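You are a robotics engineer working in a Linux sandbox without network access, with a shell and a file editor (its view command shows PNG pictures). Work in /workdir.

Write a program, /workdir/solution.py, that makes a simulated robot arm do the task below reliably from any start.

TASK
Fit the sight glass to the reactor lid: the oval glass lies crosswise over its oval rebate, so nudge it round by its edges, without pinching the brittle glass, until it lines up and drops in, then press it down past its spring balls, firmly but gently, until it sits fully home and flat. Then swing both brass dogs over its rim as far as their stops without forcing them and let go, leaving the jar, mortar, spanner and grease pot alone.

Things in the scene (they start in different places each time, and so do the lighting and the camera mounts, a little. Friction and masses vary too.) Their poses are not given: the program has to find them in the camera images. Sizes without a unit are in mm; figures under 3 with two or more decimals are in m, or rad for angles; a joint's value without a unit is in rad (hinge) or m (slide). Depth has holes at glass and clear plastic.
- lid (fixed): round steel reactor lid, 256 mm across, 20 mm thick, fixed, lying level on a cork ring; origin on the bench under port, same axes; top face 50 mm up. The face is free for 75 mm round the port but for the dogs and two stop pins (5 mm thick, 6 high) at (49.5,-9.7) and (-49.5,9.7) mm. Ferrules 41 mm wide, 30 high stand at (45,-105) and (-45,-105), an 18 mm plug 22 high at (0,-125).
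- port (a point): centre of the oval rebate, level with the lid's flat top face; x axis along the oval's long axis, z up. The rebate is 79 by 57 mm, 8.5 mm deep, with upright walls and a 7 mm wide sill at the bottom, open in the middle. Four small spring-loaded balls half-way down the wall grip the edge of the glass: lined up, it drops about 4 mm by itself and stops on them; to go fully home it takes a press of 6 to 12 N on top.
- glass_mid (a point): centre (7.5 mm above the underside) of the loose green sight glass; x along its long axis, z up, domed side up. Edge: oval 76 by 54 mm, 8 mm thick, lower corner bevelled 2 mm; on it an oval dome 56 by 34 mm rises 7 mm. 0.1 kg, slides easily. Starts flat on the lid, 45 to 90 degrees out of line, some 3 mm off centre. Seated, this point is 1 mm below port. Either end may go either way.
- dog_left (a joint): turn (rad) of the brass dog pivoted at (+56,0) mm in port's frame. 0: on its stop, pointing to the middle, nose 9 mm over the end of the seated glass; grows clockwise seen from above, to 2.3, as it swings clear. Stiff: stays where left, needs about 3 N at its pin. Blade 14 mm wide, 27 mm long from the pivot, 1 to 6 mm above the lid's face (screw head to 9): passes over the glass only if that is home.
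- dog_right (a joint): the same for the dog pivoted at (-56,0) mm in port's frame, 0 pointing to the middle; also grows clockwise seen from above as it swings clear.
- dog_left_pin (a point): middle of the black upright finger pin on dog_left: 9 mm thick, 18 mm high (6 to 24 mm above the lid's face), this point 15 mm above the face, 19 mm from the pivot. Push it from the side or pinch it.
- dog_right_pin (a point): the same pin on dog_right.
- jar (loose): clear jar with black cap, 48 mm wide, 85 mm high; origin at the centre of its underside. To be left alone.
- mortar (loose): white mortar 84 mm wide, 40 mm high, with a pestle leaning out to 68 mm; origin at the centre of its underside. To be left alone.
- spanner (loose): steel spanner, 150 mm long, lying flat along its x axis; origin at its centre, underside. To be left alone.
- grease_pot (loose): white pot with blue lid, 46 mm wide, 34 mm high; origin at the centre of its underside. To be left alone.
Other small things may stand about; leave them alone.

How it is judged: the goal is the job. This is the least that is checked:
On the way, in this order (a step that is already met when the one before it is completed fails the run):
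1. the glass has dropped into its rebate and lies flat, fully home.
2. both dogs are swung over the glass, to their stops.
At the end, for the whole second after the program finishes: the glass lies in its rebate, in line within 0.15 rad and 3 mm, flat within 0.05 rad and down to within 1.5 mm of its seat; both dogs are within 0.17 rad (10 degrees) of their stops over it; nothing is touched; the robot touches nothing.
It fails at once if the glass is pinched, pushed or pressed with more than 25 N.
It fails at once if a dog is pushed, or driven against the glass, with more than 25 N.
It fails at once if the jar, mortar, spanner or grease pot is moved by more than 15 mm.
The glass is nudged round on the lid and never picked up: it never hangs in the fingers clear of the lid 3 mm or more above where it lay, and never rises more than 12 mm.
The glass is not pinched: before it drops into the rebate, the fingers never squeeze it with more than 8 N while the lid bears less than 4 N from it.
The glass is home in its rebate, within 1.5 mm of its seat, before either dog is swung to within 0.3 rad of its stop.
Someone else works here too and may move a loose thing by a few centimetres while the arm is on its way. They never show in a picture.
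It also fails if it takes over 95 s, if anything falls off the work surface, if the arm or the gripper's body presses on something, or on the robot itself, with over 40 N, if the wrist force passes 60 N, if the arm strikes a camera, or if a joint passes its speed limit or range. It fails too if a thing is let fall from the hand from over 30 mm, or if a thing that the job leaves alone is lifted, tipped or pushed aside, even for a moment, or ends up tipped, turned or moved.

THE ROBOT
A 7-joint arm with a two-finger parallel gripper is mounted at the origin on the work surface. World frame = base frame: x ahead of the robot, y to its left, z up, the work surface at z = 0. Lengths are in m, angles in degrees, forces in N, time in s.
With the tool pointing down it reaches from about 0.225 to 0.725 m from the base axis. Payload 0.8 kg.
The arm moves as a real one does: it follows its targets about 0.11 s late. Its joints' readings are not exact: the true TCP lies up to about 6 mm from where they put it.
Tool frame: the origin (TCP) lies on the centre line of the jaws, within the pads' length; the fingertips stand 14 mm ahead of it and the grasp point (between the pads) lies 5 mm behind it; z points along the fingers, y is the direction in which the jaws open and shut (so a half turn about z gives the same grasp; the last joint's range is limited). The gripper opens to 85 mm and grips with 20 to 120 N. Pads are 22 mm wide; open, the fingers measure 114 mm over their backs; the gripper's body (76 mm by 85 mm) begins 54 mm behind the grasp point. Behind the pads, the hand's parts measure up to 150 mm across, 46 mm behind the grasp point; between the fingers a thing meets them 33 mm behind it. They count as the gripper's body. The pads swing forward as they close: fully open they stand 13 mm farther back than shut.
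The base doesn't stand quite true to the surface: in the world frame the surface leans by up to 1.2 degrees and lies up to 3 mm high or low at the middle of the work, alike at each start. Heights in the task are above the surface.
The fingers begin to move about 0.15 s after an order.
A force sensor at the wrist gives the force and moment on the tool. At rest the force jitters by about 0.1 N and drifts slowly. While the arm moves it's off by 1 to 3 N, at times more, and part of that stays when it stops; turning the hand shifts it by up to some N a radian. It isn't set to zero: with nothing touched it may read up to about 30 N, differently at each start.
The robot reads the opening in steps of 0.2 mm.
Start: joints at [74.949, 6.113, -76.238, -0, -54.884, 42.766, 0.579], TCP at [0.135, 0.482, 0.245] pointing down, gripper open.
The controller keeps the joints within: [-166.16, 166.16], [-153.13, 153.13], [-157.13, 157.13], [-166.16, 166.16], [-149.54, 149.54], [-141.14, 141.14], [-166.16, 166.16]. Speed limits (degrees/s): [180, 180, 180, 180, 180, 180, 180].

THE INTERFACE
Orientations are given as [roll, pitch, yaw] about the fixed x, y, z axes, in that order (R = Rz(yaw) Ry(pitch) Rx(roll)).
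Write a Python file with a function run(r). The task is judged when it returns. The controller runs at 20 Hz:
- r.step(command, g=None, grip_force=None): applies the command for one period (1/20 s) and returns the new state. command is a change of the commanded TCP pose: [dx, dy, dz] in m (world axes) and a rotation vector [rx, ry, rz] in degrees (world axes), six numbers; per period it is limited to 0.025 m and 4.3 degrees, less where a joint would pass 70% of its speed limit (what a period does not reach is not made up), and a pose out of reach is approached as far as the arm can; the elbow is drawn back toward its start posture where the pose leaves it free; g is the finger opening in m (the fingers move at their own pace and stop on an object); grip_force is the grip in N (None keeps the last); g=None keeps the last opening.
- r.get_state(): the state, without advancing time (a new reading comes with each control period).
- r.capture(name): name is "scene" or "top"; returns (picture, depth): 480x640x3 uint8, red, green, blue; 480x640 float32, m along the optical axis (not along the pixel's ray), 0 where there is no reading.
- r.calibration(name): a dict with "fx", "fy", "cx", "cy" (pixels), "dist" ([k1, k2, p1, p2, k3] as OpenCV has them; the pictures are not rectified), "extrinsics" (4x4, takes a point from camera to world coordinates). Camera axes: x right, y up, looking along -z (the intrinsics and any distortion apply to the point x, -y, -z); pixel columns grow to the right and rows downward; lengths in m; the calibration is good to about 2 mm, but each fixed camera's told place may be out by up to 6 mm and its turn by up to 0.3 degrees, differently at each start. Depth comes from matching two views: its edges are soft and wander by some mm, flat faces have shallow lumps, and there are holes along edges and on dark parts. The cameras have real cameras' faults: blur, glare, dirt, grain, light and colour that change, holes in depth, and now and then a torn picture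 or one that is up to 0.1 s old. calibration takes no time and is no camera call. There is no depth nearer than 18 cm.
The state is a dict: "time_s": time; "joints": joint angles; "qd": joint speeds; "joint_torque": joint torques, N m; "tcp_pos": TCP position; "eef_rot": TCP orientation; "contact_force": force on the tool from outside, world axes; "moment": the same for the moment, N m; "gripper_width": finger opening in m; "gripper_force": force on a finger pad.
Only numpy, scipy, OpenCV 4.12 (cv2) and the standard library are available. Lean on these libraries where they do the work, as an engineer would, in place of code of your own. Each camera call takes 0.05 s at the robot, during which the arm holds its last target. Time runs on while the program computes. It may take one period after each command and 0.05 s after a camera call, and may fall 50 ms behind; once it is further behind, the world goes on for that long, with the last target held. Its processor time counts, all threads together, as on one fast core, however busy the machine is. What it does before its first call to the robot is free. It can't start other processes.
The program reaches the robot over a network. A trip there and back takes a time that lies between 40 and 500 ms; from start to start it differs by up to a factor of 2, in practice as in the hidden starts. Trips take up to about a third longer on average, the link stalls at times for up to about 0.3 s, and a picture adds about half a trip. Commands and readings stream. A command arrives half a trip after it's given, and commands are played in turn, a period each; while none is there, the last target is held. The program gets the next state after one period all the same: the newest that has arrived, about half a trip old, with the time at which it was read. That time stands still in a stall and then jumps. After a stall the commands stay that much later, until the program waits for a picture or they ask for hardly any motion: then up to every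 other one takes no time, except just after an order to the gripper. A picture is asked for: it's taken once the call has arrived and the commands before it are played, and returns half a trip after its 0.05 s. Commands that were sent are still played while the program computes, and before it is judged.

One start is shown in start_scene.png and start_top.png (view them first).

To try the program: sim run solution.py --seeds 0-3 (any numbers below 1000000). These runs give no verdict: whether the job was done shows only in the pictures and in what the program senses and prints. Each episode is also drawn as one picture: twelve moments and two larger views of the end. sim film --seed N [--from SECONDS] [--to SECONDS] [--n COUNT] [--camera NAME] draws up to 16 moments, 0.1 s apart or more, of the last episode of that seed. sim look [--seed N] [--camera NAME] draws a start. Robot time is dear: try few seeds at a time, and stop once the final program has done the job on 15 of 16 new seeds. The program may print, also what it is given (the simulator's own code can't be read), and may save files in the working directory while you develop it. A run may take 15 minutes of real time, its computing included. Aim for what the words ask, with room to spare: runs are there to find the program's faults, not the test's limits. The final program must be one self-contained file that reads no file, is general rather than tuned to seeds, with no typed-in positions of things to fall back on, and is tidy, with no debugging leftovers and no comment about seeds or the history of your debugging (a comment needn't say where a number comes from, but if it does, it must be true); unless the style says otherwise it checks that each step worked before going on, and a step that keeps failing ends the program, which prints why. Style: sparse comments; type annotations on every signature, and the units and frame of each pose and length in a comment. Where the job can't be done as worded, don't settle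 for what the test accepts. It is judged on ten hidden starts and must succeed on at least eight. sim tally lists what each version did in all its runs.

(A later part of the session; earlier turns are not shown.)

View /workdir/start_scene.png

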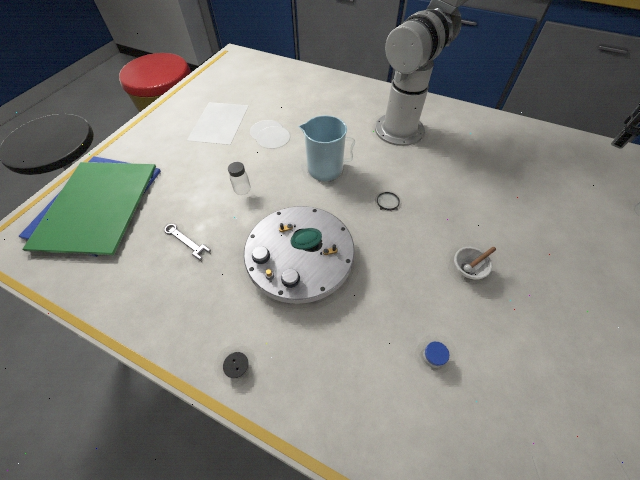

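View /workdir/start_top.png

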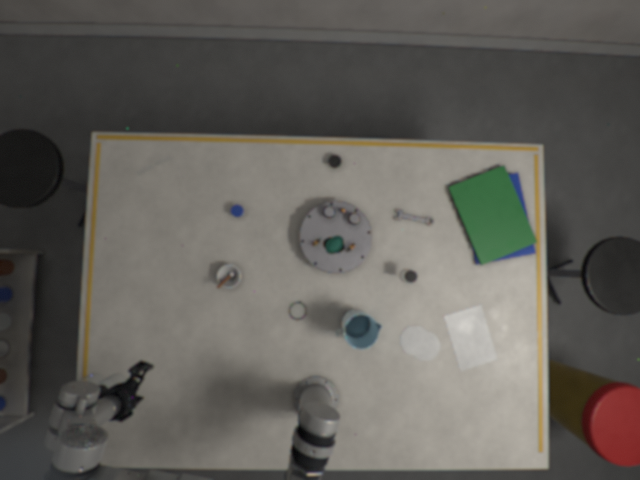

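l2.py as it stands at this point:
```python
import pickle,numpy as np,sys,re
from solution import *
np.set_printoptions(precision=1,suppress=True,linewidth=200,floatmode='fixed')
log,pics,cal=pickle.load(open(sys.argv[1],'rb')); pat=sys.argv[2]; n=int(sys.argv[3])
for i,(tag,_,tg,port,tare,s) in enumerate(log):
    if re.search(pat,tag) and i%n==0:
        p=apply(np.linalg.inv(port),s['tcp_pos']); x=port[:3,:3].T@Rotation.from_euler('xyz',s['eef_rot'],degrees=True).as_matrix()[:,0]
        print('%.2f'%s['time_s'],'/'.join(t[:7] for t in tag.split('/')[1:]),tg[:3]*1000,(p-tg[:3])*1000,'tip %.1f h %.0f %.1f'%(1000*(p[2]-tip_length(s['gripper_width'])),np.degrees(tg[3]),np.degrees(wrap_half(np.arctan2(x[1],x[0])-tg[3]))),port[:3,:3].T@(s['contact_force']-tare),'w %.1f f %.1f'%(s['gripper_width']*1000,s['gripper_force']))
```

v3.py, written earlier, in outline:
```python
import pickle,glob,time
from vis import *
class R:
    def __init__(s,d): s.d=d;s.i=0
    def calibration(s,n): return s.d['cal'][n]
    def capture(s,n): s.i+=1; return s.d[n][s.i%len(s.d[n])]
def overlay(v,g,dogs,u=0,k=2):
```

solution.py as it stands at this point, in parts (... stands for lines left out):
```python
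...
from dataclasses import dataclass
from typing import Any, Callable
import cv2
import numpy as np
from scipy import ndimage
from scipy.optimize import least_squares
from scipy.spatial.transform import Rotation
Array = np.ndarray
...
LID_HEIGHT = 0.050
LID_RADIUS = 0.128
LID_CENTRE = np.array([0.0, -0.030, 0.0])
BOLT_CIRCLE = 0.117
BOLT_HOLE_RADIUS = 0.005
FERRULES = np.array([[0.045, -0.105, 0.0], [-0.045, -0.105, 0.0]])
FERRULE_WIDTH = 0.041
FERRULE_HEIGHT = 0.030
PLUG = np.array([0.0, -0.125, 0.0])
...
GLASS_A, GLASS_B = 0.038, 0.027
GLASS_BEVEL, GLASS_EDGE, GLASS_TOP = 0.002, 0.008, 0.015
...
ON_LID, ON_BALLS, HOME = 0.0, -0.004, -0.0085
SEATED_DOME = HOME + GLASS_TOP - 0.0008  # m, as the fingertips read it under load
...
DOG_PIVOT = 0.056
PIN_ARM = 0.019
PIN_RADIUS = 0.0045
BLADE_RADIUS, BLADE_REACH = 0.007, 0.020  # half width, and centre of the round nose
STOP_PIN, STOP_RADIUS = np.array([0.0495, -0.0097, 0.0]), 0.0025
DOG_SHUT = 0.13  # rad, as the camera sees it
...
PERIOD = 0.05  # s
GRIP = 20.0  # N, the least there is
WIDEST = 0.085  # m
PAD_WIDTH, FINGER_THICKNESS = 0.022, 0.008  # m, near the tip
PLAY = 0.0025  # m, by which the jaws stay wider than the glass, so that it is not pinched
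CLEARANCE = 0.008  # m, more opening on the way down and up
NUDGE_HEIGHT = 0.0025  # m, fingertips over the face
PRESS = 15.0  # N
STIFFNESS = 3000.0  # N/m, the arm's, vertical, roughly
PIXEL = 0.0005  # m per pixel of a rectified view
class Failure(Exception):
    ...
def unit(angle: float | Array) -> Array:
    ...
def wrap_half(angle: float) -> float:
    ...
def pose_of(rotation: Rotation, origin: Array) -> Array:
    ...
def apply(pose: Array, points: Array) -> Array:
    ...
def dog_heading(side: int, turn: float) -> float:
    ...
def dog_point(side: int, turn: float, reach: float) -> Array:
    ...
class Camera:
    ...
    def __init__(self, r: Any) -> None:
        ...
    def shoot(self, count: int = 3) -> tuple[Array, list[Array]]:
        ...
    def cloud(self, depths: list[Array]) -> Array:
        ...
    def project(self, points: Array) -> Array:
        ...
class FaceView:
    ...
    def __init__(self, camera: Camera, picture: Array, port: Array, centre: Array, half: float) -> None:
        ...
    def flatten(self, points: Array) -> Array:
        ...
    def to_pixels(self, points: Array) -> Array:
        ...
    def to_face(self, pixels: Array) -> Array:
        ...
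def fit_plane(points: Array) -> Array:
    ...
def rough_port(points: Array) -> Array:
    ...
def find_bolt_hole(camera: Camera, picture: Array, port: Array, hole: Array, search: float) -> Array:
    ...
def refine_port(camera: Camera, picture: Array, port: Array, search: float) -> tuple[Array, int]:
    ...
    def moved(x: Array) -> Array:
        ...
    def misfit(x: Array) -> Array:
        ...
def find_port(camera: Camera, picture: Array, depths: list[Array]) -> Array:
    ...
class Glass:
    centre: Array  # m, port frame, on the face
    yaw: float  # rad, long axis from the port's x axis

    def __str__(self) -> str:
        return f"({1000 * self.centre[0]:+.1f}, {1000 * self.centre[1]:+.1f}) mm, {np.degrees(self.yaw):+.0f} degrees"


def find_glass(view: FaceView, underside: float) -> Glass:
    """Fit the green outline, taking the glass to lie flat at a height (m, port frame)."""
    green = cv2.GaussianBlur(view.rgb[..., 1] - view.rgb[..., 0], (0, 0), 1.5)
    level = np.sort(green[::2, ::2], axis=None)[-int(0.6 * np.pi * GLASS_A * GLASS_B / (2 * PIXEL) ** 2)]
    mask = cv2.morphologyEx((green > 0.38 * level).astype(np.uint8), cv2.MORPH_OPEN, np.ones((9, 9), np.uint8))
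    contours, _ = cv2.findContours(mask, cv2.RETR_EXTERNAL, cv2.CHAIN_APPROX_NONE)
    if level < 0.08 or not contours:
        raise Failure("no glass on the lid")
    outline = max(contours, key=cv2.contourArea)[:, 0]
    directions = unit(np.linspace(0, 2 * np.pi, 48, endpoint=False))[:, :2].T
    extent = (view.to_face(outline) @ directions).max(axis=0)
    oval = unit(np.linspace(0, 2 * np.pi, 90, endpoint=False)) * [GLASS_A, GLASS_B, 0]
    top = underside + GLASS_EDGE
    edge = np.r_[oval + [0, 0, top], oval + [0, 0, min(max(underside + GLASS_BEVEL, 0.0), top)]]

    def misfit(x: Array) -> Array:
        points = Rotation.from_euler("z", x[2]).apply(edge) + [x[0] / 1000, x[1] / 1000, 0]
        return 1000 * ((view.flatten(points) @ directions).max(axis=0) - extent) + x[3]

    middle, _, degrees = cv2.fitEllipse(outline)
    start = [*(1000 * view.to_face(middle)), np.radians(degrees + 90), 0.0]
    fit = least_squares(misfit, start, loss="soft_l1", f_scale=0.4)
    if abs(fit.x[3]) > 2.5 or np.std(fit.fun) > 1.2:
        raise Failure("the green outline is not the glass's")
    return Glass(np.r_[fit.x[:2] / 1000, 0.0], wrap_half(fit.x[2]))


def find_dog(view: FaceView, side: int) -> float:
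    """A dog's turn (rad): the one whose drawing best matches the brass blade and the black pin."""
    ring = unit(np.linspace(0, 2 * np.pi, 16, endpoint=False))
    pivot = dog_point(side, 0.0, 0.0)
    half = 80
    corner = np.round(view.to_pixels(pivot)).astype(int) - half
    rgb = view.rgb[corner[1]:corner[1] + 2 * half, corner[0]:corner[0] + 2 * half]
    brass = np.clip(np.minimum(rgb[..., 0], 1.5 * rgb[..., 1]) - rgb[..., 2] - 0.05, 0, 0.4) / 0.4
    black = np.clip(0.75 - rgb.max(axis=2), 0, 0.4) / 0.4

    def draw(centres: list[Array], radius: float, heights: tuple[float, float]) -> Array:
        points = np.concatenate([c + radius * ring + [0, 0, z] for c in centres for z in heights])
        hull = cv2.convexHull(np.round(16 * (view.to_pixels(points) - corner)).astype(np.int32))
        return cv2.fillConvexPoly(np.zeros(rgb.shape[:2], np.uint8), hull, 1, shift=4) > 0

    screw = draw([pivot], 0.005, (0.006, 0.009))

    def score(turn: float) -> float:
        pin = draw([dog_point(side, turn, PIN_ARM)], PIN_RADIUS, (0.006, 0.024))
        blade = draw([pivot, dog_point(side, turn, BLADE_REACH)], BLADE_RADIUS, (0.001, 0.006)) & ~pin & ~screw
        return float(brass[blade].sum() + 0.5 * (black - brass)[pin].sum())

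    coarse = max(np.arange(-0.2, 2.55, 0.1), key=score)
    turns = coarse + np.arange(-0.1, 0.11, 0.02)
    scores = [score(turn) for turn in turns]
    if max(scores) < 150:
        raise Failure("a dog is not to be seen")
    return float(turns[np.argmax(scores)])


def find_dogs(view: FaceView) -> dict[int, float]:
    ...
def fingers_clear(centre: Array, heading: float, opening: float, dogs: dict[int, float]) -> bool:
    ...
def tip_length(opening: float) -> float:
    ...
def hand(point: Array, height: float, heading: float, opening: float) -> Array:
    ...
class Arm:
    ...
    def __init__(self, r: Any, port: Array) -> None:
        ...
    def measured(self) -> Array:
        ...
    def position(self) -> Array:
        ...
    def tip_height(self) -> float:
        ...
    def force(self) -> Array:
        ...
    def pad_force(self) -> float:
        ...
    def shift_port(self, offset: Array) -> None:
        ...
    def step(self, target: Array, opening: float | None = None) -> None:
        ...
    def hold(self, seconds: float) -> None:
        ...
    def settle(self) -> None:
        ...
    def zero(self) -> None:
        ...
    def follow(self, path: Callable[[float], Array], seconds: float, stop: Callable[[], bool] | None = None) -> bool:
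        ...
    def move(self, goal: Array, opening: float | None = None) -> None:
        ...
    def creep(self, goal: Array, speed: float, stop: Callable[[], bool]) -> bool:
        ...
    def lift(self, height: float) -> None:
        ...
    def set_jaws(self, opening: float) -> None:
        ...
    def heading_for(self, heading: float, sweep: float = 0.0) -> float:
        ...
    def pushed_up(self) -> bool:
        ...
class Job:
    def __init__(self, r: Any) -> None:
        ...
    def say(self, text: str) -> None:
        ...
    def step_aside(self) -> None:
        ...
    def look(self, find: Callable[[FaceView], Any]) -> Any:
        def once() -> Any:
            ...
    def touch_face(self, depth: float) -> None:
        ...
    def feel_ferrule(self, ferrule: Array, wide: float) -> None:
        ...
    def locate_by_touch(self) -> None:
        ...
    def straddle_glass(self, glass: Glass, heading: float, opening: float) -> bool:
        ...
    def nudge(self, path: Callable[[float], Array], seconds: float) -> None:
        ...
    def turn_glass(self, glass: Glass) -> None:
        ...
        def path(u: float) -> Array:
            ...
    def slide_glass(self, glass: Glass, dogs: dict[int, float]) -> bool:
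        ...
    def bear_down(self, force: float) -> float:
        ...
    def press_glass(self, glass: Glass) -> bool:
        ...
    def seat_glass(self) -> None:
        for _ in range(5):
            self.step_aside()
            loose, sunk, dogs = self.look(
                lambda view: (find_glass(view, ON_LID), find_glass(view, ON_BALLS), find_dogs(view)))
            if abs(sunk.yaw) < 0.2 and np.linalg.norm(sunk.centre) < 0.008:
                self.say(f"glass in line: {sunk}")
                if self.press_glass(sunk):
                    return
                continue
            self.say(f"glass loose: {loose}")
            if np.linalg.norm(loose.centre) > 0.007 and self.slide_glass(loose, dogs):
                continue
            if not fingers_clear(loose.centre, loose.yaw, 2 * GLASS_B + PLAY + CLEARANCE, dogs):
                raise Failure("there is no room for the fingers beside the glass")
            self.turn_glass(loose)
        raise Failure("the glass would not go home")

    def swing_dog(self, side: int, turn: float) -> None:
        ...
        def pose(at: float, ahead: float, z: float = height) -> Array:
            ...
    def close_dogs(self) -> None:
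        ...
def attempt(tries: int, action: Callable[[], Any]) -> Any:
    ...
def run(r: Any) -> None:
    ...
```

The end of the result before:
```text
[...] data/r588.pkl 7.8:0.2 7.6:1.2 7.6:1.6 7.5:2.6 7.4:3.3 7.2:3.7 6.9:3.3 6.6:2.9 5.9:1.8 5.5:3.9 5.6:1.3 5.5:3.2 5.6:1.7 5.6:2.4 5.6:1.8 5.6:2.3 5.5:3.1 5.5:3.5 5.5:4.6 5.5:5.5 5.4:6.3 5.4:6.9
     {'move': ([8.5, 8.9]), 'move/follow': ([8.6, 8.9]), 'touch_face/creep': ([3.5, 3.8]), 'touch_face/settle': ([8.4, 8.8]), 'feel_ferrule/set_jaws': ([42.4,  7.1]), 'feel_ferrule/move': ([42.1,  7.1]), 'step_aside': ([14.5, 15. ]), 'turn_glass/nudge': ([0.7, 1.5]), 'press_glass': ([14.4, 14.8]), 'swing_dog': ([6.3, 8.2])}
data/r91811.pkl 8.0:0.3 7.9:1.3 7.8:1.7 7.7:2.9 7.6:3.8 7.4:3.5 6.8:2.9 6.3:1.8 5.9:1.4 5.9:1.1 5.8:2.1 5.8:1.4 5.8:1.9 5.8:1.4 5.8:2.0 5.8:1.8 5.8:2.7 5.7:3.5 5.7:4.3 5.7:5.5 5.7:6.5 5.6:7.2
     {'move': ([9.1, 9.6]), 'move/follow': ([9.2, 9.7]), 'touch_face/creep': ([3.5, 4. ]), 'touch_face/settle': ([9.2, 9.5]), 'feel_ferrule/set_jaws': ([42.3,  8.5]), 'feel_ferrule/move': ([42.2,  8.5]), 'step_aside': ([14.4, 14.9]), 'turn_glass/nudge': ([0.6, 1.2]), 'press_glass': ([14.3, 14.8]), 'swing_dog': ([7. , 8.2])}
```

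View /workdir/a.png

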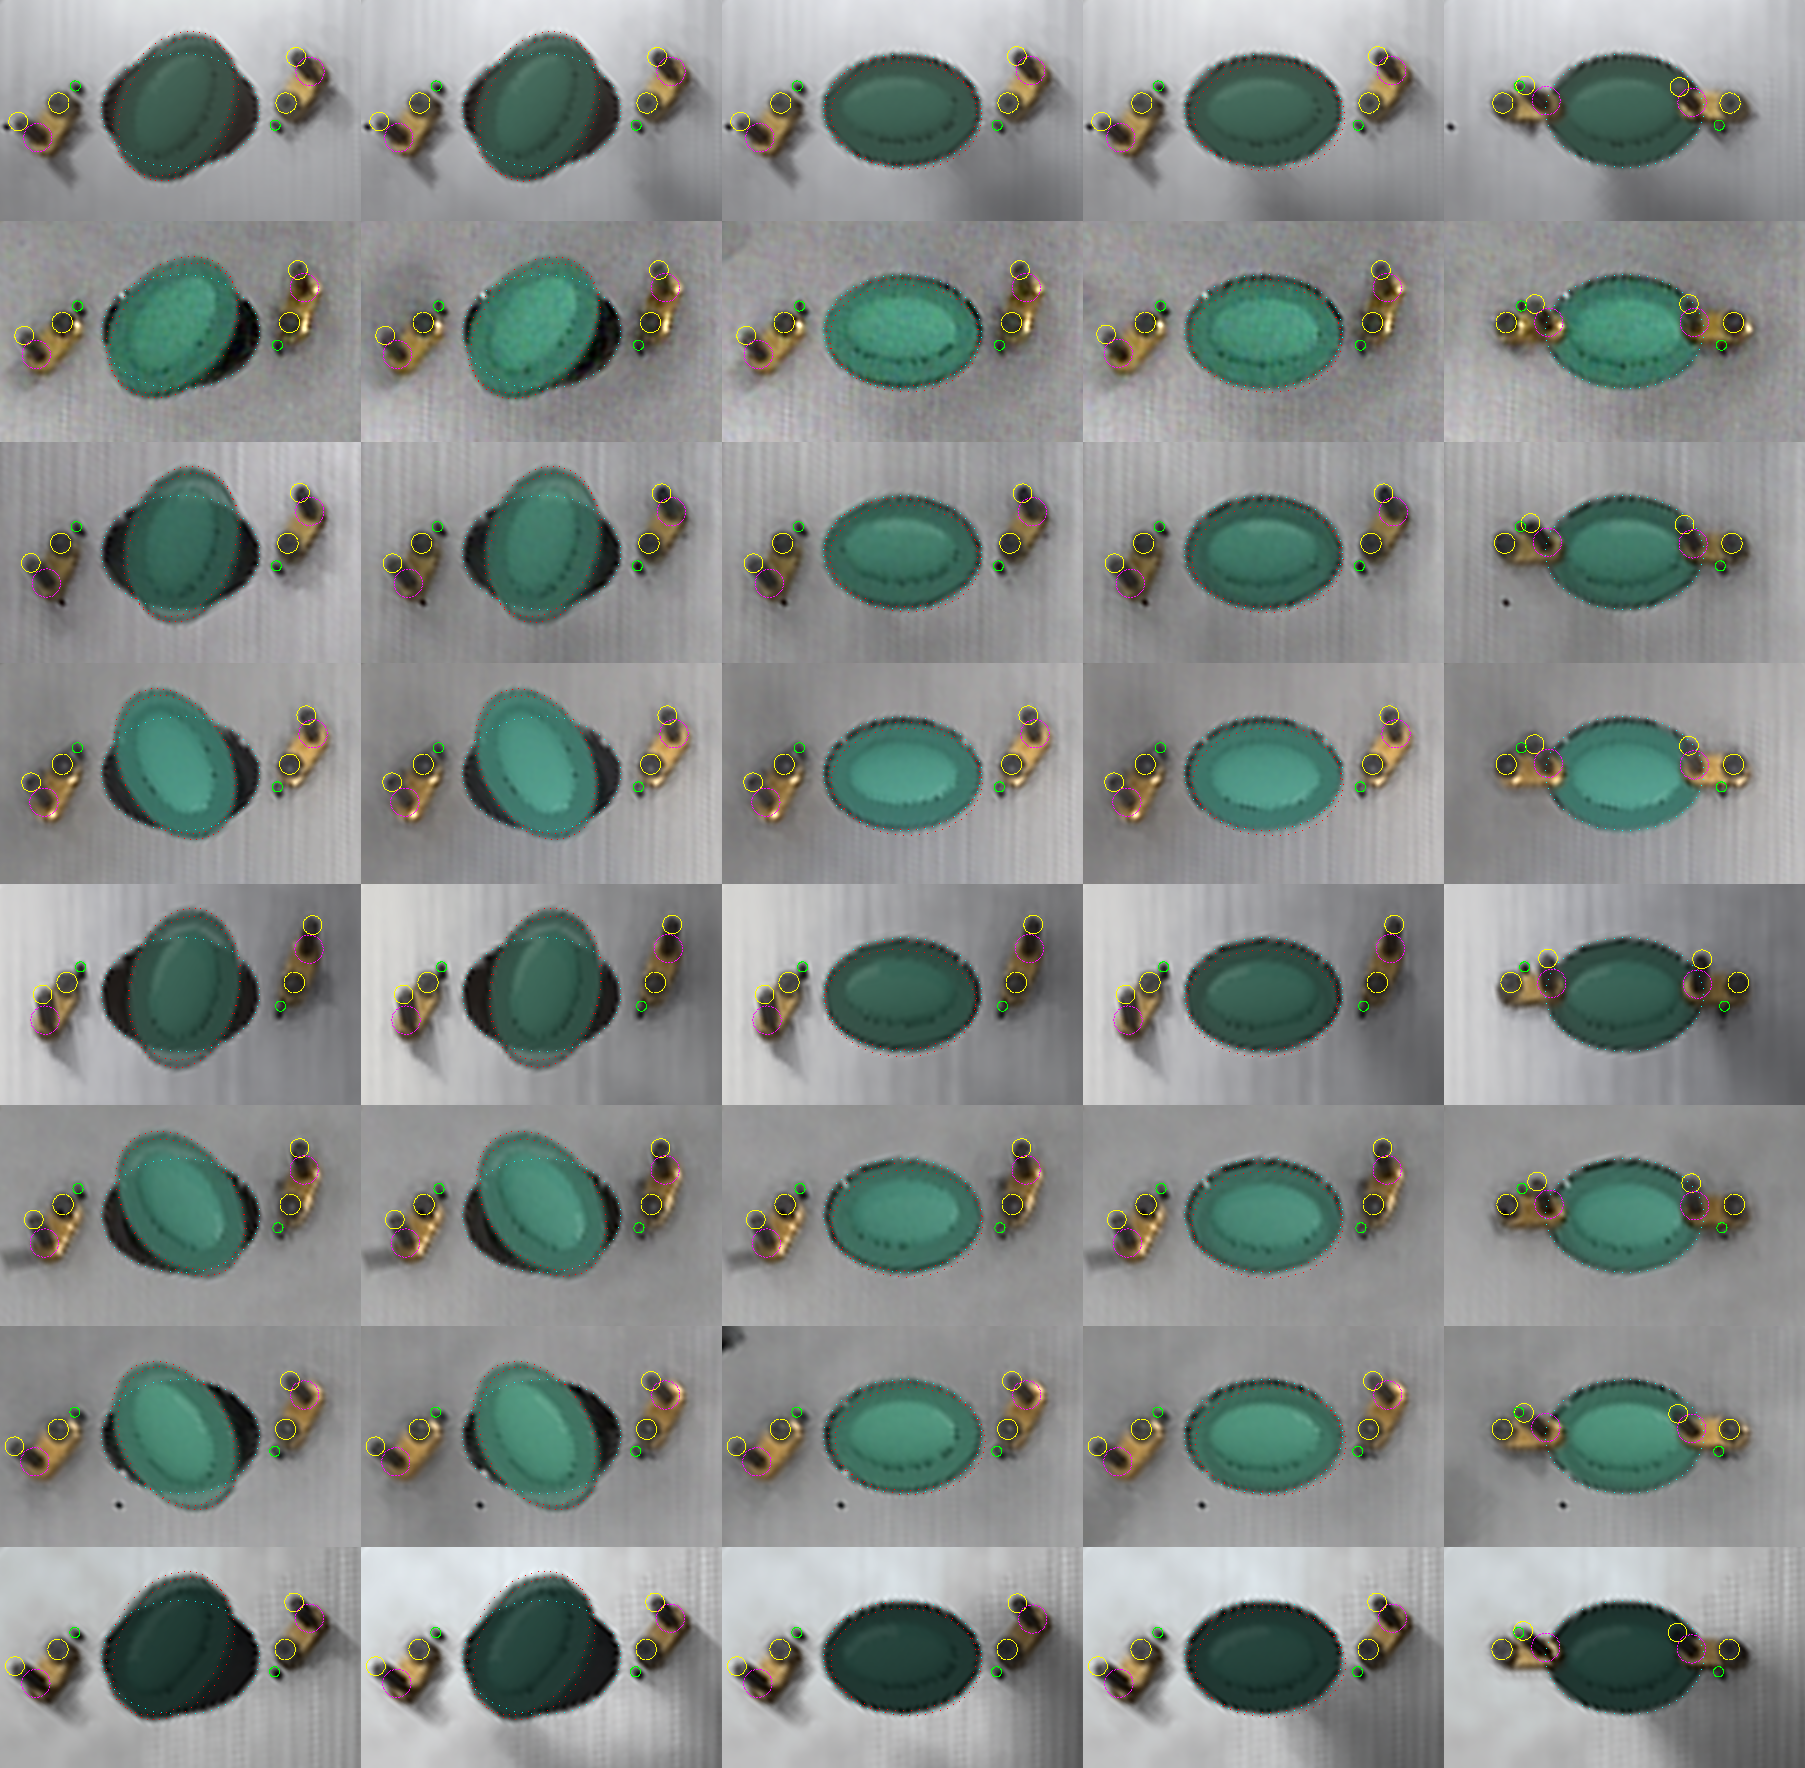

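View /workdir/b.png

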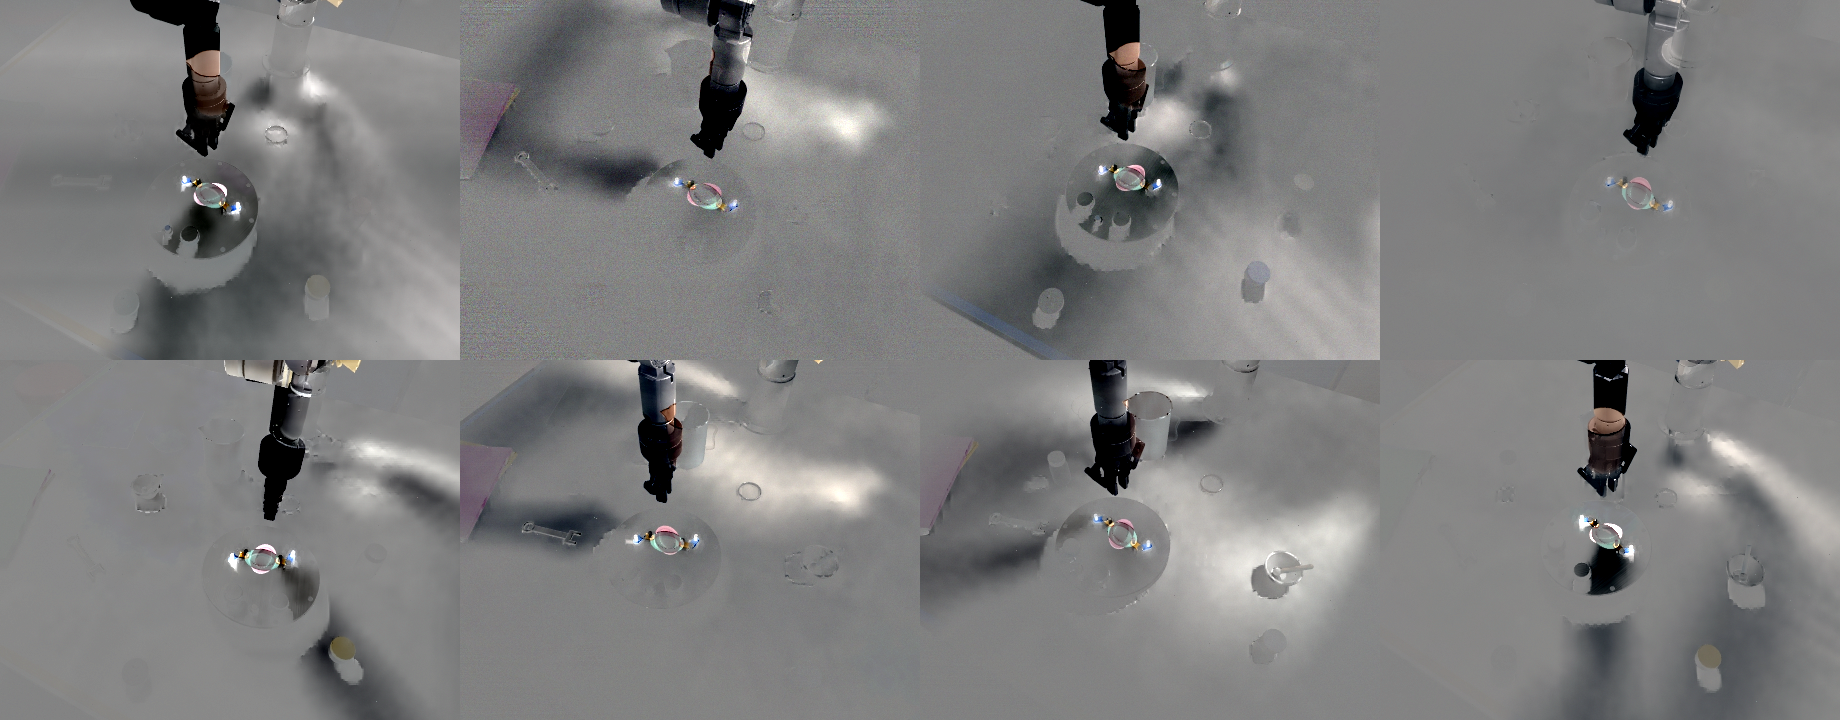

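```bash
cd /workdir; python3 l2.py data/r4654.pkl 'feel' 2 | tail -32; cat > l6.py <<'E'
import pickle,sys,glob
from v3 import R
from solution import *
import solution
src=open('solution.py').read()
V=[]
for f in sorted(glob.glob('data/r*.pkl')):
    log,pics,cal=pickle.load(open(f,'rb'))
    if len(pics)!=15: continue
    c=Camera(R({'cal':{'scene':cal},'scene':[p[1] for p in pics[:3]]})); port=find_port(c,*c.shoot())
    V.append([FaceView(c,np.median([p[1][0] for p in pics[i:i+3]],0).astype(np.float32),port,np.zeros(3),.11) for i in range(0,15,3)])
def variant(*reps):
    s=src
    for a,b in reps:
        assert a in s,a
        s=s.replace(a,b)
    g={'__name__':'solution'};exec(s,g);return g
g=variant(("    if abs(fit.x[3]) > 2.5","    print(np.round([level,fit.x[3],np.std(fit.fun)],2),end=' ')\n    if abs(fit.x[3]) > 2.5"))
for v in V:
    for w,u in zip(v,(0,0,-.006,HOME)): g['find_glass'](w,u)
    print()
for reps in([],[("0.5 * (black - brass)[pin]","0.0 * (black - brass)[pin]")],[("0.5 * (black - brass)[pin].sum()","0.5*black[pin].sum()-brass[pin].sum()")],
  [("0.5 * (black - brass)[pin].sum()","0.5*(black*(1-green)-brass)[pin].sum()"),("    black =","    green=np.clip((rgb[...,1]-rgb[...,0])/(rgb[...,1]+.1)/.25,0,1)\n    black =")],
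  [("0.5 * (black - brass)[pin].sum()","0.5*(black*(1-green)-brass)[pin].sum()"),("    black =","    green=np.clip((rgb[...,1]-rgb[...,0])/(rgb[...,1]+.1)/.25,0,1)\n    black ="),("0, 0.4) / 0.4\n    green","0, 0.15) / 0.15\n    green")],
  [("0.5 * (black - brass)[pin].sum()","0.5*(black*(1-green)-brass)[pin].sum()-.5*green[blade].sum()"),("    black =","    green=np.clip((rgb[...,1]-rgb[...,0])/(rgb[...,1]+.1)/.25,0,1)\n    black =")]):
    g=variant(*reps); print(np.round([list(g['find_dogs'](v[4]).values())+list(g['find_dogs'](v[1]).values()) for v in V],2).T)
E
python3 l6.py
```

```text
11.00 feel_fe [  45.0 -105.0   22.4] [ 5.6 -1.4  3.3] tip 15.1 h 69 -1.7 [-7.7  4.6  7.6] w 52.3 f 4.4
11.10 feel_fe [  45.0 -105.0   22.4] [ 3.8 -0.7  3.9] tip 15.0 h 69 -1.8 [-8.6  5.8  9.8] w 48.3 f 5.2
11.20 feel_fe/set_jaw/hold [  45.0 -105.0   22.4] [ 2.0 -0.0  4.4] tip 14.8 h 69 -1.9 [-10.7   6.8  10.9] w 44.4 f 6.1
11.29 feel_fe/set_jaw/hold [  45.0 -105.0   22.4] [0.4 0.6 4.8] tip 14.8 h 69 -2.0 [-11.7   7.7  15.5] w 40.7 f 10.1
11.40 feel_fe/set_jaw/hold [  45.0 -105.0   22.4] [0.4 0.7 4.9] tip 14.9 h 69 -2.0 [-11.5   7.4  12.1] w 40.4 f 19.3
11.64 feel_fe/set_jaw/settle/hold [  45.0 -105.0   22.4] [0.4 0.7 4.9] tip 14.8 h 69 -2.1 [-10.8   7.4  12.5] w 40.4 f 19.3
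11.74 feel_fe/set_jaw/settle/hold [  45.0 -105.0   22.4] [0.4 0.7 4.9] tip 14.8 h 69 -2.1 [-10.9   7.3  12.6] w 40.4 f 19.3
11.84 feel_fe/move/follow [  44.9 -105.0   22.4] [0.4 0.7 4.9] tip 14.9 h 69 -2.0 [-11.1   7.4  12.5] w 40.4 f 19.3
11.94 feel_fe/hold [  45.0 -105.0   22.4] [0.3 0.7 4.9] tip 14.9 h 69 -2.0 [-11.1   7.3  12.5] w 40.4 f 19.3
12.04 feel_fe/hold [  45.0 -105.0   22.4] [ 5.4 -1.5  2.7] tip 14.5 h 69 -1.7 [-5.9  2.9  5.2] w 52.3 f 2.9
14.15 feel_fe/zero/settle/hold [  45.0 -105.0   22.4] [13.2 -4.0  0.2] tip 16.8 h -21 -1.2 [-0.8 -0.1  0.3] w 72.1 f 0.0
14.25 feel_fe/zero/settle/hold [  45.0 -105.0   22.4] [12.7 -3.8  0.1] tip 16.8 h -21 -1.3 [-0.8 -0.0 -0.1] w 72.1 f 0.0
14.35 feel_fe/zero/settle/hold [  45.0 -105.0   22.4] [12.5 -3.8  0.3] tip 17.0 h -21 -1.3 [-0.8 -0.4 -0.1] w 72.1 f 0.0
14.45 feel_fe/zero/settle/hold [  45.0 -105.0   22.4] [12.4 -3.8  0.5] tip 17.2 h -21 -1.3 [-1.0 -0.3  0.2] w 72.1 f 0.0
14.55 feel_fe [  45.0 -105.0   22.4] [12.3 -3.8  0.6] tip 17.3 h -21 -1.4 [ 0.0 -0.1  0.1] w 72.1 f 0.0
14.65 feel_fe [  45.0 -105.0   22.4] [11.8 -3.8  0.1] tip 16.8 h -21 -0.6 [ 1.7 -1.7  0.4] w 72.1 f 0.0
14.75 feel_fe [  45.0 -105.0   22.4] [0.6 0.3 0.2] tip 16.8 h -21 -0.4 [-1.5  0.6 -0.1] w 72.1 f 0.0
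14.85 feel_fe [  45.0 -105.0   22.4] [-1.8  0.1  0.4] tip 15.9 h -21 -0.3 [-0.5  0.0  1.0] w 68.1 f 0.0
14.94 feel_fe [  45.0 -105.0   22.4] [ 0.8 -0.2  0.1] tip 14.6 h -21 0.0 [ 0.7 -0.4  0.1] w 64.3 f 0.0
15.05 feel_fe [  45.0 -105.0   22.4] [-0.9  0.2 -0.1] tip 13.3 h -21 -0.1 [-0.4  0.0  0.2] w 60.1 f 0.0
15.15 feel_fe [  45.0 -105.0   22.4] [ 0.6 -0.1 -0.1] tip 12.4 h -21 0.0 [ 0.5 -0.4  0.5] w 56.2 f 0.0
15.25 feel_fe [  45.0 -105.0   22.4] [-0.1  0.0 -0.1] tip 11.7 h -21 -0.0 [-0.2 -0.1  0.1] w 52.2 f 0.0
15.35 feel_fe [  45.0 -105.0   22.4] [ 0.3  0.0 -0.1] tip 11.0 h -21 -0.0 [ 0.2  0.1 -0.1] w 48.2 f 0.0
15.44 feel_fe/set_jaw/hold [  45.0 -105.0   22.4] [ 0.2 -0.4 -0.0] tip 10.4 h -21 -0.0 [ 0.2 -0.8 -0.5] w 44.2 f 0.0
15.54 feel_fe/set_jaw/hold [  45.0 -105.0   22.4] [-0.5 -1.7  0.7] tip 10.7 h -21 -0.0 [-0.6 -0.3 -2.5] w 40.4 f 16.0
15.64 feel_fe/set_jaw/hold [  45.0 -105.0   22.4] [-0.5 -1.7  0.7] tip 10.7 h -21 -0.0 [-1.0 -2.1  1.1] w 40.4 f 21.0
15.89 feel_fe/set_jaw/settle/hold [  45.0 -105.0   22.4] [-0.5 -1.7  0.7] tip 10.7 h -21 -0.0 [-1.0 -3.4  1.0] w 40.4 f 21.0
15.99 feel_fe/set_jaw/settle/hold [  45.0 -105.0   22.4] [-0.5 -1.7  0.7] tip 10.7 h -21 -0.0 [-1.1 -3.7  1.2] w 40.4 f 21.0
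16.09 feel_fe/move/follow [  45.6 -103.4   22.4] [-0.5 -1.7  0.7] tip 10.7 h -21 -0.0 [-1.1 -4.1  1.5] w 40.4 f 21.0
16.19 feel_fe/move/follow [  45.2 -104.6   22.4] [-0.0 -0.5  0.7] tip 10.6 h -21 -0.0 [-1.3 -4.4  1.4] w 40.4 f 21.0
16.29 feel_fe/hold [  45.0 -105.0   22.4] [ 1.6  5.1 -1.0] tip 10.8 h -21 0.1 [0.1 1.6 0.8] w 52.3 f 0.0
16.38 feel_fe/hold [  45.0 -105.0   22.4] [ 1.1  3.8 -2.0] tip 12.9 h -21 0.0 [ 0.6 -0.8  0.1] w 65.6 f 0.0
[ 0.15 -0.27  0.52] [ 0.18 -0.29  0.4 ] [0.18 0.3  0.42] [0.18 0.3  0.18] 
[ 0.19 -0.51  0.4 ] [ 0.21 -0.53  0.44] [0.2  0.05 0.15] [0.19 0.45 0.19] 
[ 0.38 -0.2   0.33] [ 0.4  -0.02  0.32] [0.4  0.53 0.36] [0.39 0.67 0.3 ] 
[ 0.31 -0.27  0.46] [ 0.32 -0.31  0.42] [0.32 0.12 0.28] [0.3  0.52 0.18] 
[ 0.33 -0.24  0.45] [ 0.34 -0.28  0.47] [0.33 0.14 0.45] [0.32 0.63 0.19] 
[ 0.37 -0.14  0.27] [ 0.38 -0.1   0.26] [ 0.36 -0.11  0.15] [0.37 0.34 0.25] 
[0.14 0.02 0.47] [0.16 0.24 0.47] [0.15 0.41 0.43] [0.15 0.39 0.18] 
[ 0.25 -0.42  0.64] [ 0.29 -0.38  0.58] [0.29 0.49 0.28] [0.27 0.47 0.18] 
[[ 0.08  0.06  0.08  0.06  0.08  0.06  0.08  0.06]
 [-0.12 -0.08 -0.08 -0.1  -0.1  -0.1  -0.12 -0.1 ]
 [ 2.14  1.92  1.92  1.9   2.    2.16  2.14  2.12]
 [ 2.22  2.16  2.34  2.1   2.3   2.1   2.26  1.98]]
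[[ 0.08  0.08  0.08  0.08  0.04  0.06  0.08  0.08]
 [-0.14 -0.14 -0.08 -0.08 -0.1  -0.06 -0.16 -0.1 ]
 [ 2.14  1.92  1.92  1.94  2.04  2.16  2.14  2.1 ]
 [ 2.22  2.2   2.3   2.1   2.24  2.1   2.26  2.04]]
[[ 0.08  0.08  0.08  0.08  0.1   0.1   0.08  0.06]
 [-0.14 -0.14 -0.08 -0.1  -0.12 -0.1  -0.14 -0.1 ]
 [ 2.1   1.92  1.92  1.86  1.98  2.16  2.12  2.12]
 [ 2.26  2.2   2.34  2.14  2.34  2.1   2.26  2.  ]]
[[ 0.08  0.06  0.08  0.06  0.06  0.06  0.08  0.06]
 [-0.12 -0.08 -0.08 -0.1  -0.1  -0.1  -0.12 -0.1 ]
 [ 2.14  1.92  1.92  1.9   2.    2.16  2.14  2.12]
 [ 2.22  2.16  2.34  2.1   2.3   2.1   2.26  1.98]]
[[ 0.08  0.08  0.08  0.06  0.04  0.06  0.08  0.08]
 [-0.16 -0.08 -0.08 -0.08 -0.12 -0.1  -0.16 -0.1 ]
 [ 2.14  1.92  1.92  1.94  2.04  2.16  2.14  2.1 ]
 [ 2.22  2.2   2.3   2.14  2.24  2.1   2.26  2.04]]
[[ 0.08  0.06  0.08  0.06  0.08  0.06  0.08  0.08]
 [-0.12 -0.08 -0.06 -0.08 -0.1  -0.08 -0.12 -0.1 ]
 [ 2.14  1.92  1.92  1.9   2.    2.16  2.14  2.12]
 [ 2.22  2.16  2.34  2.1   2.3   2.1   2.26  1.98]]
```

```bash
cd /workdir; python3 l2.py data/r4654.pkl 'locate' 4 | head -75; python3 - <<'E'
import pickle,glob,numpy as np
np.set_printoptions(precision=3,suppress=True,linewidth=200)
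for f in sorted(glob.glob('data/r*.pkl')):
    log,pics,cal=pickle.load(open(f,'rb'))
    J=np.array([l[5]['joints'] for l in log]);P=np.array([l[5]['tcp_pos'] for l in log])
    print(f,log[0][3][:3,3],np.hypot(*P[:,:2].T).max().round(3),J.min(0).round(),J.max(0).round())
log=pickle.load(open('data/r4654.pkl','rb'))[0]
for l in log[40:130:5]: print(l[5]['tcp_pos'],l[5]['joints'].round(),l[5]['qd'].round())
E
```

```text
0.42 move [600.3 313.2 185.7] [-0.0 -0.0 -0.0] tip 184.8 h -28 -0.0 [ 0.1  0.1 -0.1] w 85.4 f 0.0
0.62 move/follow [597.4 310.9 185.7] [3.6 2.1 2.5] tip 185.5 h -28 -0.3 [0.5 0.5 0.8] w 80.9 f 0.0
0.82 move/follow [584.8 301.5 185.7] [9.4 5.0 0.6] tip 180.6 h -26 -1.3 [ 1.4 -0.5  0.2] w 72.1 f 0.0
1.01 move/follow [563.5 285.5 185.7] [17.5 10.9  0.5] tip 180.5 h -22 -2.8 [-0.1  0.1 -1.1] w 72.1 f 0.0
1.22 move/follow [534.8 263.8 185.7] [21.8 13.7  0.9] tip 180.9 h -17 -3.6 [ 0.2  0.2 -0.8] w 72.1 f 0.0
1.42 move/follow [499.8 237.5 185.7] [26.2 16.9  1.2] tip 181.2 h -11 -4.4 [ 1.2  0.3 -0.6] w 72.1 f 0.0
1.62 move/follow [459.9 207.4 185.7] [29.6 19.5  1.4] tip 181.4 h -4 -5.0 [-0.1  0.7  0.0] w 72.1 f 0.0
1.82 move/follow [416.2 174.5 185.7] [32.1 21.4  1.5] tip 181.5 h 4 -5.5 [-1.3  0.0  0.8] w 72.1 f 0.0
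2.01 move/follow [370.1 139.8 185.7] [35.0 25.1  1.2] tip 181.2 h 12 -6.1 [-1.4 -0.4  0.2] w 72.1 f 0.0
2.22 move/follow [322.7 104.1 185.7] [33.8 24.9  0.7] tip 180.7 h 20 -6.0 [ 1.8 -0.9  0.2] w 72.1 f 0.0
2.42 move/follow [275.3  68.4 185.7] [33.7 25.2  0.4] tip 180.4 h 29 -6.0 [ 1.5 -1.6  0.5] w 72.1 f 0.0
2.62 move/follow [229.1  33.7 185.7] [32.8 24.7  0.0] tip 180.0 h 37 -5.8 [ 0.3 -0.1  1.0] w 72.1 f 0.0
2.82 move/follow [185.5   0.8 185.7] [30.9 23.5 -0.5] tip 179.5 h 44 -5.5 [ 0.5 -0.3  0.6] w 72.1 f 0.0
3.01 move/follow [145.5 -29.3 185.7] [29.9 22.9 -1.1] tip 178.9 h 51 -5.3 [ 0.7  0.0 -0.7] w 72.1 f 0.0
3.22 move/follow [110.6 -55.6 185.7] [24.5 19.1 -1.9] tip 178.1 h 57 -4.4 [ 0.2  0.4 -0.1] w 72.1 f 0.0
3.42 move/follow [ 81.8 -77.3 185.7] [19.9 15.8 -2.6] tip 177.3 h 63 -3.7 [ 1.1  0.3 -0.2] w 72.1 f 0.0
3.62 move/follow [ 60.5 -93.3 185.7] [14.4 11.9 -3.4] tip 176.6 h 66 -2.7 [0.7 0.5 0.2] w 72.1 f 0.0
3.82 move/follow [  48.0 -102.8  185.7] [ 9.1  6.6 -3.5] tip 176.5 h 68 -2.0 [-0.3  0.3 -0.5] w 72.1 f 0.0
4.02 move/follow [  45.0 -105.0  185.7] [12.7 -1.4 -4.1] tip 175.9 h 69 -1.6 [ 1.4 -0.1 -0.2] w 72.1 f 0.0
4.22 move/follow [  45.0 -105.0  175.8] [13.0 -2.8  5.1] tip 175.1 h 69 -1.5 [1.1 0.2 0.1] w 72.1 f 0.0
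4.42 move/follow [  45.0 -105.0  151.0] [13.6 -3.9 18.3] tip 163.5 h 69 -1.5 [ 2.2 -0.0  0.4] w 72.1 f 0.0
4.62 move/follow [  45.0 -105.0  118.8] [14.0 -3.6 23.0] tip 136.0 h 69 -1.4 [1.1 0.5 0.3] w 72.1 f 0.0
4.82 move/follow [  45.0 -105.0   86.5] [14.0 -3.8 23.8] tip 104.5 h 69 -1.4 [ 0.5 -0.3  0.2] w 72.1 f 0.0
5.02 move/follow [  45.0 -105.0   61.7] [14.2 -2.4 17.1] tip 73.0 h 69 -1.4 [ 0.5  0.1 -1.4] w 72.1 f 0.0
5.39 zero/settle/hold [  45.0 -105.0   51.8] [14.1 -3.2  0.5] tip 46.6 h 69 -1.4 [ 0.8  0.1 -0.2] w 72.1 f 0.0
5.59 zero/settle/hold [  45.0 -105.0   51.8] [14.1 -3.5  0.5] tip 46.6 h 69 -1.4 [ 0.6  0.4 -0.2] w 72.1 f 0.0
5.79 zero/settle/hold [  45.0 -105.0   51.8] [14.0 -3.5  0.7] tip 46.7 h 69 -1.4 [ 0.8  0.2 -0.3] w 72.1 f 0.0
5.99 creep/follow [  45.0 -105.0   47.4] [13.6 -4.3  3.8] tip 45.5 h 69 -1.4 [ 0.5 -1.1  0.9] w 72.1 f 0.0
6.19 creep/follow [  45.0 -105.0   41.6] [13.4 -2.9  2.5] tip 38.3 h 69 -1.4 [ 0.4  0.1 -0.0] w 72.1 f 0.0
6.39 creep/follow [  45.0 -105.0   35.8] [13.1 -4.4  5.5] tip 35.5 h 69 -1.4 [ 0.2  0.6 -0.1] w 72.1 f 0.0
6.59 creep/follow [  45.0 -105.0   30.0] [13.4 -2.7  3.8] tip 28.0 h 69 -1.4 [0.5 0.1 0.2] w 72.1 f 0.0
6.79 creep/follow [  45.0 -105.0   24.1] [13.3 -3.0  3.8] tip 22.2 h 69 -1.4 [ 0.2  0.3 -0.1] w 72.1 f 0.0
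7.12 touch_f/zero/settle/hold [  45.0 -105.0   19.8] [13.4 -2.6  0.0] tip 14.1 h 69 -1.4 [-0.1  0.3 -0.1] w 72.1 f 0.0
7.32 touch_f/zero/settle/hold [  45.0 -105.0   19.8] [13.3 -3.0  0.3] tip 14.3 h 69 -1.4 [-0.1  0.3 -0.0] w 72.1 f 0.0
7.53 touch_f/creep/follow [  45.0 -105.0   17.7] [12.9 -4.4  2.5] tip 14.4 h 69 -1.4 [-0.3 -0.4  0.4] w 72.1 f 0.0
7.72 touch_f/creep/follow [  45.0 -105.0   14.9] [12.9 -2.9  1.0] tip 10.1 h 69 -1.4 [ 0.2 -0.2  0.4] w 72.1 f 0.0
7.92 touch_f/creep/follow [  45.0 -105.0   12.1] [12.7 -3.6  2.7] tip 9.0 h 69 -1.4 [ 0.2 -0.1 -0.0] w 72.1 f 0.0
8.12 touch_f/creep/follow [  45.0 -105.0    9.3] [12.6 -4.0  3.5] tip 7.0 h 69 -1.4 [0.1 0.1 0.5] w 72.1 f 0.0
8.32 touch_f/creep/follow [  45.0 -105.0    6.5] [12.7 -2.7  2.2] tip 2.9 h 69 -1.4 [0.1 0.0 0.2] w 72.1 f 0.0
8.53 touch_f/creep/follow [  45.0 -105.0    3.7] [12.9 -2.9  2.2] tip 0.1 h 69 -1.3 [0.1 0.4 0.6] w 72.1 f 0.0
8.72 touch_f/creep/follow [  45.0 -105.0    0.9] [12.7 -3.0  2.2] tip -2.6 h 69 -1.3 [ 0.4 -0.0  0.5] w 72.1 f 0.0
9.07 touch_f/settle/hold [  45.0 -105.0   -1.2] [12.6 -3.2  3.2] tip -3.8 h 69 -1.3 [0.5 1.5 7.1] w 72.1 f 3.4
9.27 move/follow [  45.0 -105.0    3.2] [12.6 -3.2  2.6] tip 0.0 h 69 -1.3 [0.5 1.5 7.2] w 72.1 f 3.5
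9.47 move/follow [  45.0 -105.0   12.5] [12.6 -3.1 -6.6] tip 0.1 h 69 -1.3 [-0.1  0.3  2.9] w 72.1 f 1.5
9.67 move/follow [  45.0 -105.0   21.9] [13.0 -2.3 -6.8] tip 9.3 h 69 -1.4 [-0.2 -0.2 -0.0] w 72.1 f 0.0
10.00 feel_fe/zero/settle/hold [  45.0 -105.0   22.4] [13.0 -2.8  0.0] tip 16.7 h 69 -1.4 [ 0.3 -0.1 -0.0] w 72.1 f 0.0
10.20 feel_fe/zero/settle/hold [  45.0 -105.0   22.4] [13.0 -2.8  0.0] tip 16.7 h 69 -1.3 [0.2 0.0 0.1] w 72.1 f 0.0
10.40 feel_fe [  45.0 -105.0   22.4] [13.3 -2.3  1.8] tip 18.5 h 69 -1.3 [ 0.3  1.0 -0.3] w 72.1 f 0.0
10.60 feel_fe [  45.0 -105.0   22.4] [12.3 -3.2  0.5] tip 16.0 h 69 -1.4 [-0.1  0.2 -0.3] w 68.2 f 0.0
10.80 feel_fe [  45.0 -105.0   22.4] [ 9.3 -2.7  2.1] tip 15.6 h 69 -1.5 [-4.0  2.3  3.1] w 60.3 f 3.8
11.00 feel_fe [  45.0 -105.0   22.4] [ 5.6 -1.4  3.3] tip 15.1 h 69 -1.7 [-7.7  4.6  7.6] w 52.3 f 4.4
11.20 feel_fe/set_jaw/hold [  45.0 -105.0   22.4] [ 2.0 -0.0  4.4] tip 14.8 h 69 -1.9 [-10.7   6.8  10.9] w 44.4 f 6.1
11.40 feel_fe/set_jaw/hold [  45.0 -105.0   22.4] [0.4 0.7 4.9] tip 14.9 h 69 -2.0 [-11.5   7.4  12.1] w 40.4 f 19.3
11.74 feel_fe/set_jaw/settle/hold [  45.0 -105.0   22.4] [0.4 0.7 4.9] tip 14.8 h 69 -2.1 [-10.9   7.3  12.6] w 40.4 f 19.3
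11.94 feel_fe/hold [  45.0 -105.0   22.4] [0.3 0.7 4.9] tip 14.9 h 69 -2.0 [-11.1   7.3  12.5] w 40.4 f 19.3
12.12 move/follow [  45.0 -105.0   22.4] [10.3 -3.4  0.7] tip 14.9 h 69 -1.5 [ 0.7 -0.2 -1.9] w 63.3 f 0.1
12.34 move/follow [  45.0 -105.0   22.4] [13.0 -4.4  0.8] tip 17.4 h 66 1.6 [ 0.0  0.1 -0.1] w 72.1 f 0.0
12.54 move/follow [  45.0 -105.0   22.4] [13.2 -4.7  1.1] tip 17.7 h 57 6.3 [-0.5 -0.2  0.3] w 72.1 f 0.0
12.73 move/follow [  45.0 -105.0   22.4] [13.3 -4.7  0.3] tip 17.0 h 44 10.1 [-1.0 -0.1 -0.2] w 72.1 f 0.0
12.94 move/follow [  45.0 -105.0   22.4] [13.4 -4.3 -0.8] tip 15.9 h 30 11.7 [-0.8  0.4  0.3] w 72.1 f 0.0
13.14 move/follow [  45.0 -105.0   22.4] [13.4 -4.4 -0.4] tip 16.3 h 14 12.3 [-0.3  1.2  0.3] w 72.1 f 0.0
13.34 move/follow [  45.0 -105.0   22.4] [13.5 -4.3 -0.3] tip 16.3 h 0 11.4 [-1.5  0.1 -0.1] w 72.1 f 0.0
13.54 move/follow [  45.0 -105.0   22.4] [13.5 -4.3 -0.3] tip 16.4 h -12 9.1 [-0.2 -0.4  0.3] w 72.1 f 0.0
13.74 move/follow [  45.0 -105.0   22.4] [13.5 -4.2 -0.3] tip 16.4 h -19 5.4 [-0.3 -0.9 -0.2] w 72.1 f 0.0
14.15 feel_fe/zero/settle/hold [  45.0 -105.0   22.4] [13.2 -4.0  0.2] tip 16.8 h -21 -1.2 [-0.8 -0.1  0.3] w 72.1 f 0.0
14.35 feel_fe/zero/settle/hold [  45.0 -105.0   22.4] [12.5 -3.8  0.3] tip 17.0 h -21 -1.3 [-0.8 -0.4 -0.1] w 72.1 f 0.0
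14.55 feel_fe [  45.0 -105.0   22.4] [12.3 -3.8  0.6] tip 17.3 h -21 -1.4 [ 0.0 -0.1  0.1] w 72.1 f 0.0
14.75 feel_fe [  45.0 -105.0   22.4] [0.6 0.3 0.2] tip 16.8 h -21 -0.4 [-1.5  0.6 -0.1] w 72.1 f 0.0
14.94 feel_fe [  45.0 -105.0   22.4] [ 0.8 -0.2  0.1] tip 14.6 h -21 0.0 [ 0.7 -0.4  0.1] w 64.3 f 0.0
15.15 feel_fe [  45.0 -105.0   22.4] [ 0.6 -0.1 -0.1] tip 12.4 h -21 0.0 [ 0.5 -0.4  0.5] w 56.2 f 0.0
15.35 feel_fe [  45.0 -105.0   22.4] [ 0.3  0.0 -0.1] tip 11.0 h -21 -0.0 [ 0.2  0.1 -0.1] w 48.2 f 0.0
15.54 feel_fe/set_jaw/hold [  45.0 -105.0   22.4] [-0.5 -1.7  0.7] tip 10.7 h -21 -0.0 [-0.6 -0.3 -2.5] w 40.4 f 16.0
15.89 feel_fe/set_jaw/settle/hold [  45.0 -105.0   22.4] [-0.5 -1.7  0.7] tip 10.7 h -21 -0.0 [-1.0 -3.4  1.0] w 40.4 f 21.0
16.09 feel_fe/move/follow [  45.6 -103.4   22.4] [-0.5 -1.7  0.7] tip 10.7 h -21 -0.0 [-1.1 -4.1  1.5] w 40.4 f 21.0
16.29 feel_fe/hold [  45.0 -105.0   22.4] [ 1.6  5.1 -1.0] tip 10.8 h -21 0.1 [0.1 1.6 0.8] w 52.3 f 0.0
data/r12269.pkl [0.576 0.    0.056] 0.669 [ -7.  -7. -89.   0. -60.  29. -99.] [ 75.  42. -42.   1. -38.  60. 129.]
data/r15785.pkl [ 0.529 -0.029  0.047] 0.627 [ -10.  -11.  -96.    0.  -61.   26. -102.] [ 75.  34. -53.   1. -41.  53. 125.]
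data/r29131.pkl [0.541 0.075 0.051] 0.65 [   2.    1.  -95.   -0.  -57.   26. -159.] [ 75.  38. -46.   1. -39.  57. 103.]
data/r3508.pkl [0.572 0.045 0.055] 0.671 [  -2.   -4.  -89.    0.  -59.   29. -103.] [ 75.  42. -41.   1. -38.  60. 124.]
data/r4654.pkl [ 0.572 -0.033  0.051] 0.668 [  -9.   -3.  -89.   -0.  -87.   10. -166.] [ 75.  58. -24.   1. -42.  56.   9.]
data/r588.pkl [ 0.583 -0.043  0.052] 0.683 [ -12.   -9.  -90.   -0.  -60.   29. -105.] [ 75.  44. -38.   1. -37.  62.  47.]
data/r89466.pkl [0.553 0.066 0.055] 0.65 [ -1.  -5. -91.   0. -59.  28. -99.] [ 75.  38. -47.   1. -39.  56.  60.]
data/r91811.pkl [ 0.52  -0.004  0.05 ] 0.61 [ -8. -10. -98.   0. -61.  26. -98.] [ 75.  32. -56.   1. -41.  52. 132.]
data/r97033.pkl [ 0.555 -0.039  0.056] 0.651 [ -11.  -10.  -92.    0.  -61.   28. -100.] [ 75.  39. -47.   2. -39.  57.   1.]
data/r98995.pkl [ 0.556 -0.026  0.053] 0.662 [  -9.   -8.  -93.   -0.  -60.   27. -113.] [ 75.  41. -43.   1. -38.  59. 111.]
[0.412 0.244 0.242] [ 31.   2. -81.   1. -56.  40. -95.] [-34.  17.  16.   1.   7.   6. -75.]
[0.468 0.197 0.241] [  23.    7.  -76.    1.  -54.   42. -113.] [-29.  23.  23.   0.   9.   9. -69.]
[0.521 0.152 0.239] [  16.   13.  -70.    1.  -52.   45. -129.] [-24.  27.  28.   0.  10.  13. -61.]
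[0.567 0.112 0.238] [  11.   20.  -63.    1.  -49.   48. -143.] [-18.  27.  30.   0.  11.  14. -51.]
[0.609 0.076 0.236] [   7.   27.  -55.    1.  -47.   52. -154.] [-13.  25.  29.   0.  10.  15. -39.]
[0.639 0.05  0.235] [   4.   32.  -48.    1.  -44.   56. -163.] [ -8.  19.  24.  -0.   8.  13. -26.]
[0.659 0.042 0.236] [   4.   40.  -35.    1.  -56.   49. -166.] [  2.  47.  83.  -1. -89. -53.  -2.]
[0.663 0.044 0.233] [   4.   46.  -24.    1.  -67.   43. -166.] [ 0.  1.  4. -0. -6. -6. -0.]
[0.665 0.045 0.222] [   4.   46.  -26.    1.  -68.   40. -166.] [  1.   0. -15.   0.  -4. -18.   0.]
[0.665 0.046 0.187] [   4.   46.  -30.    1.  -68.   35. -166.] [  0.   0. -18.   0.  -2. -22.   0.]
[0.664 0.047 0.148] [   4.   47.  -34.    1.  -69.   30. -166.] [  0.   3. -16.  -0.  -0. -17.  -0.]
[0.664 0.048 0.114] [   4.   48.  -37.    1.  -68.   27. -166.] [ 0.  3. -7.  0.  2. -9.  0.]
[0.665 0.048 0.105] [   4.   48.  -38.    1.  -68.   26. -166.] [-0.  0. -0.  0.  0. -0. -0.]
[0.665 0.048 0.105] [   4.   48.  -38.    1.  -68.   26. -166.] [ 0. -0. -0. -0.  0. -0.  0.]
[0.664 0.047 0.099] [   4.   50.  -34.    1.  -74.   22. -166.] [ 0.  4.  2. -0. -7. -7.  0.]
[0.666 0.047 0.096] [   4.   51.  -34.    1.  -74.   21. -166.] [ 0.  1. -2. -0.  0. -3. -0.]
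[0.664 0.047 0.087] [   4.   51.  -35.    1.  -74.   20. -166.] [ 0.  1. -2. -0.  0. -3.  0.]
[0.665 0.047 0.079] [   4.   51.  -35.    1.  -74.   19. -166.] [ 0.  1. -2.  0.  1. -3.  0.]
```

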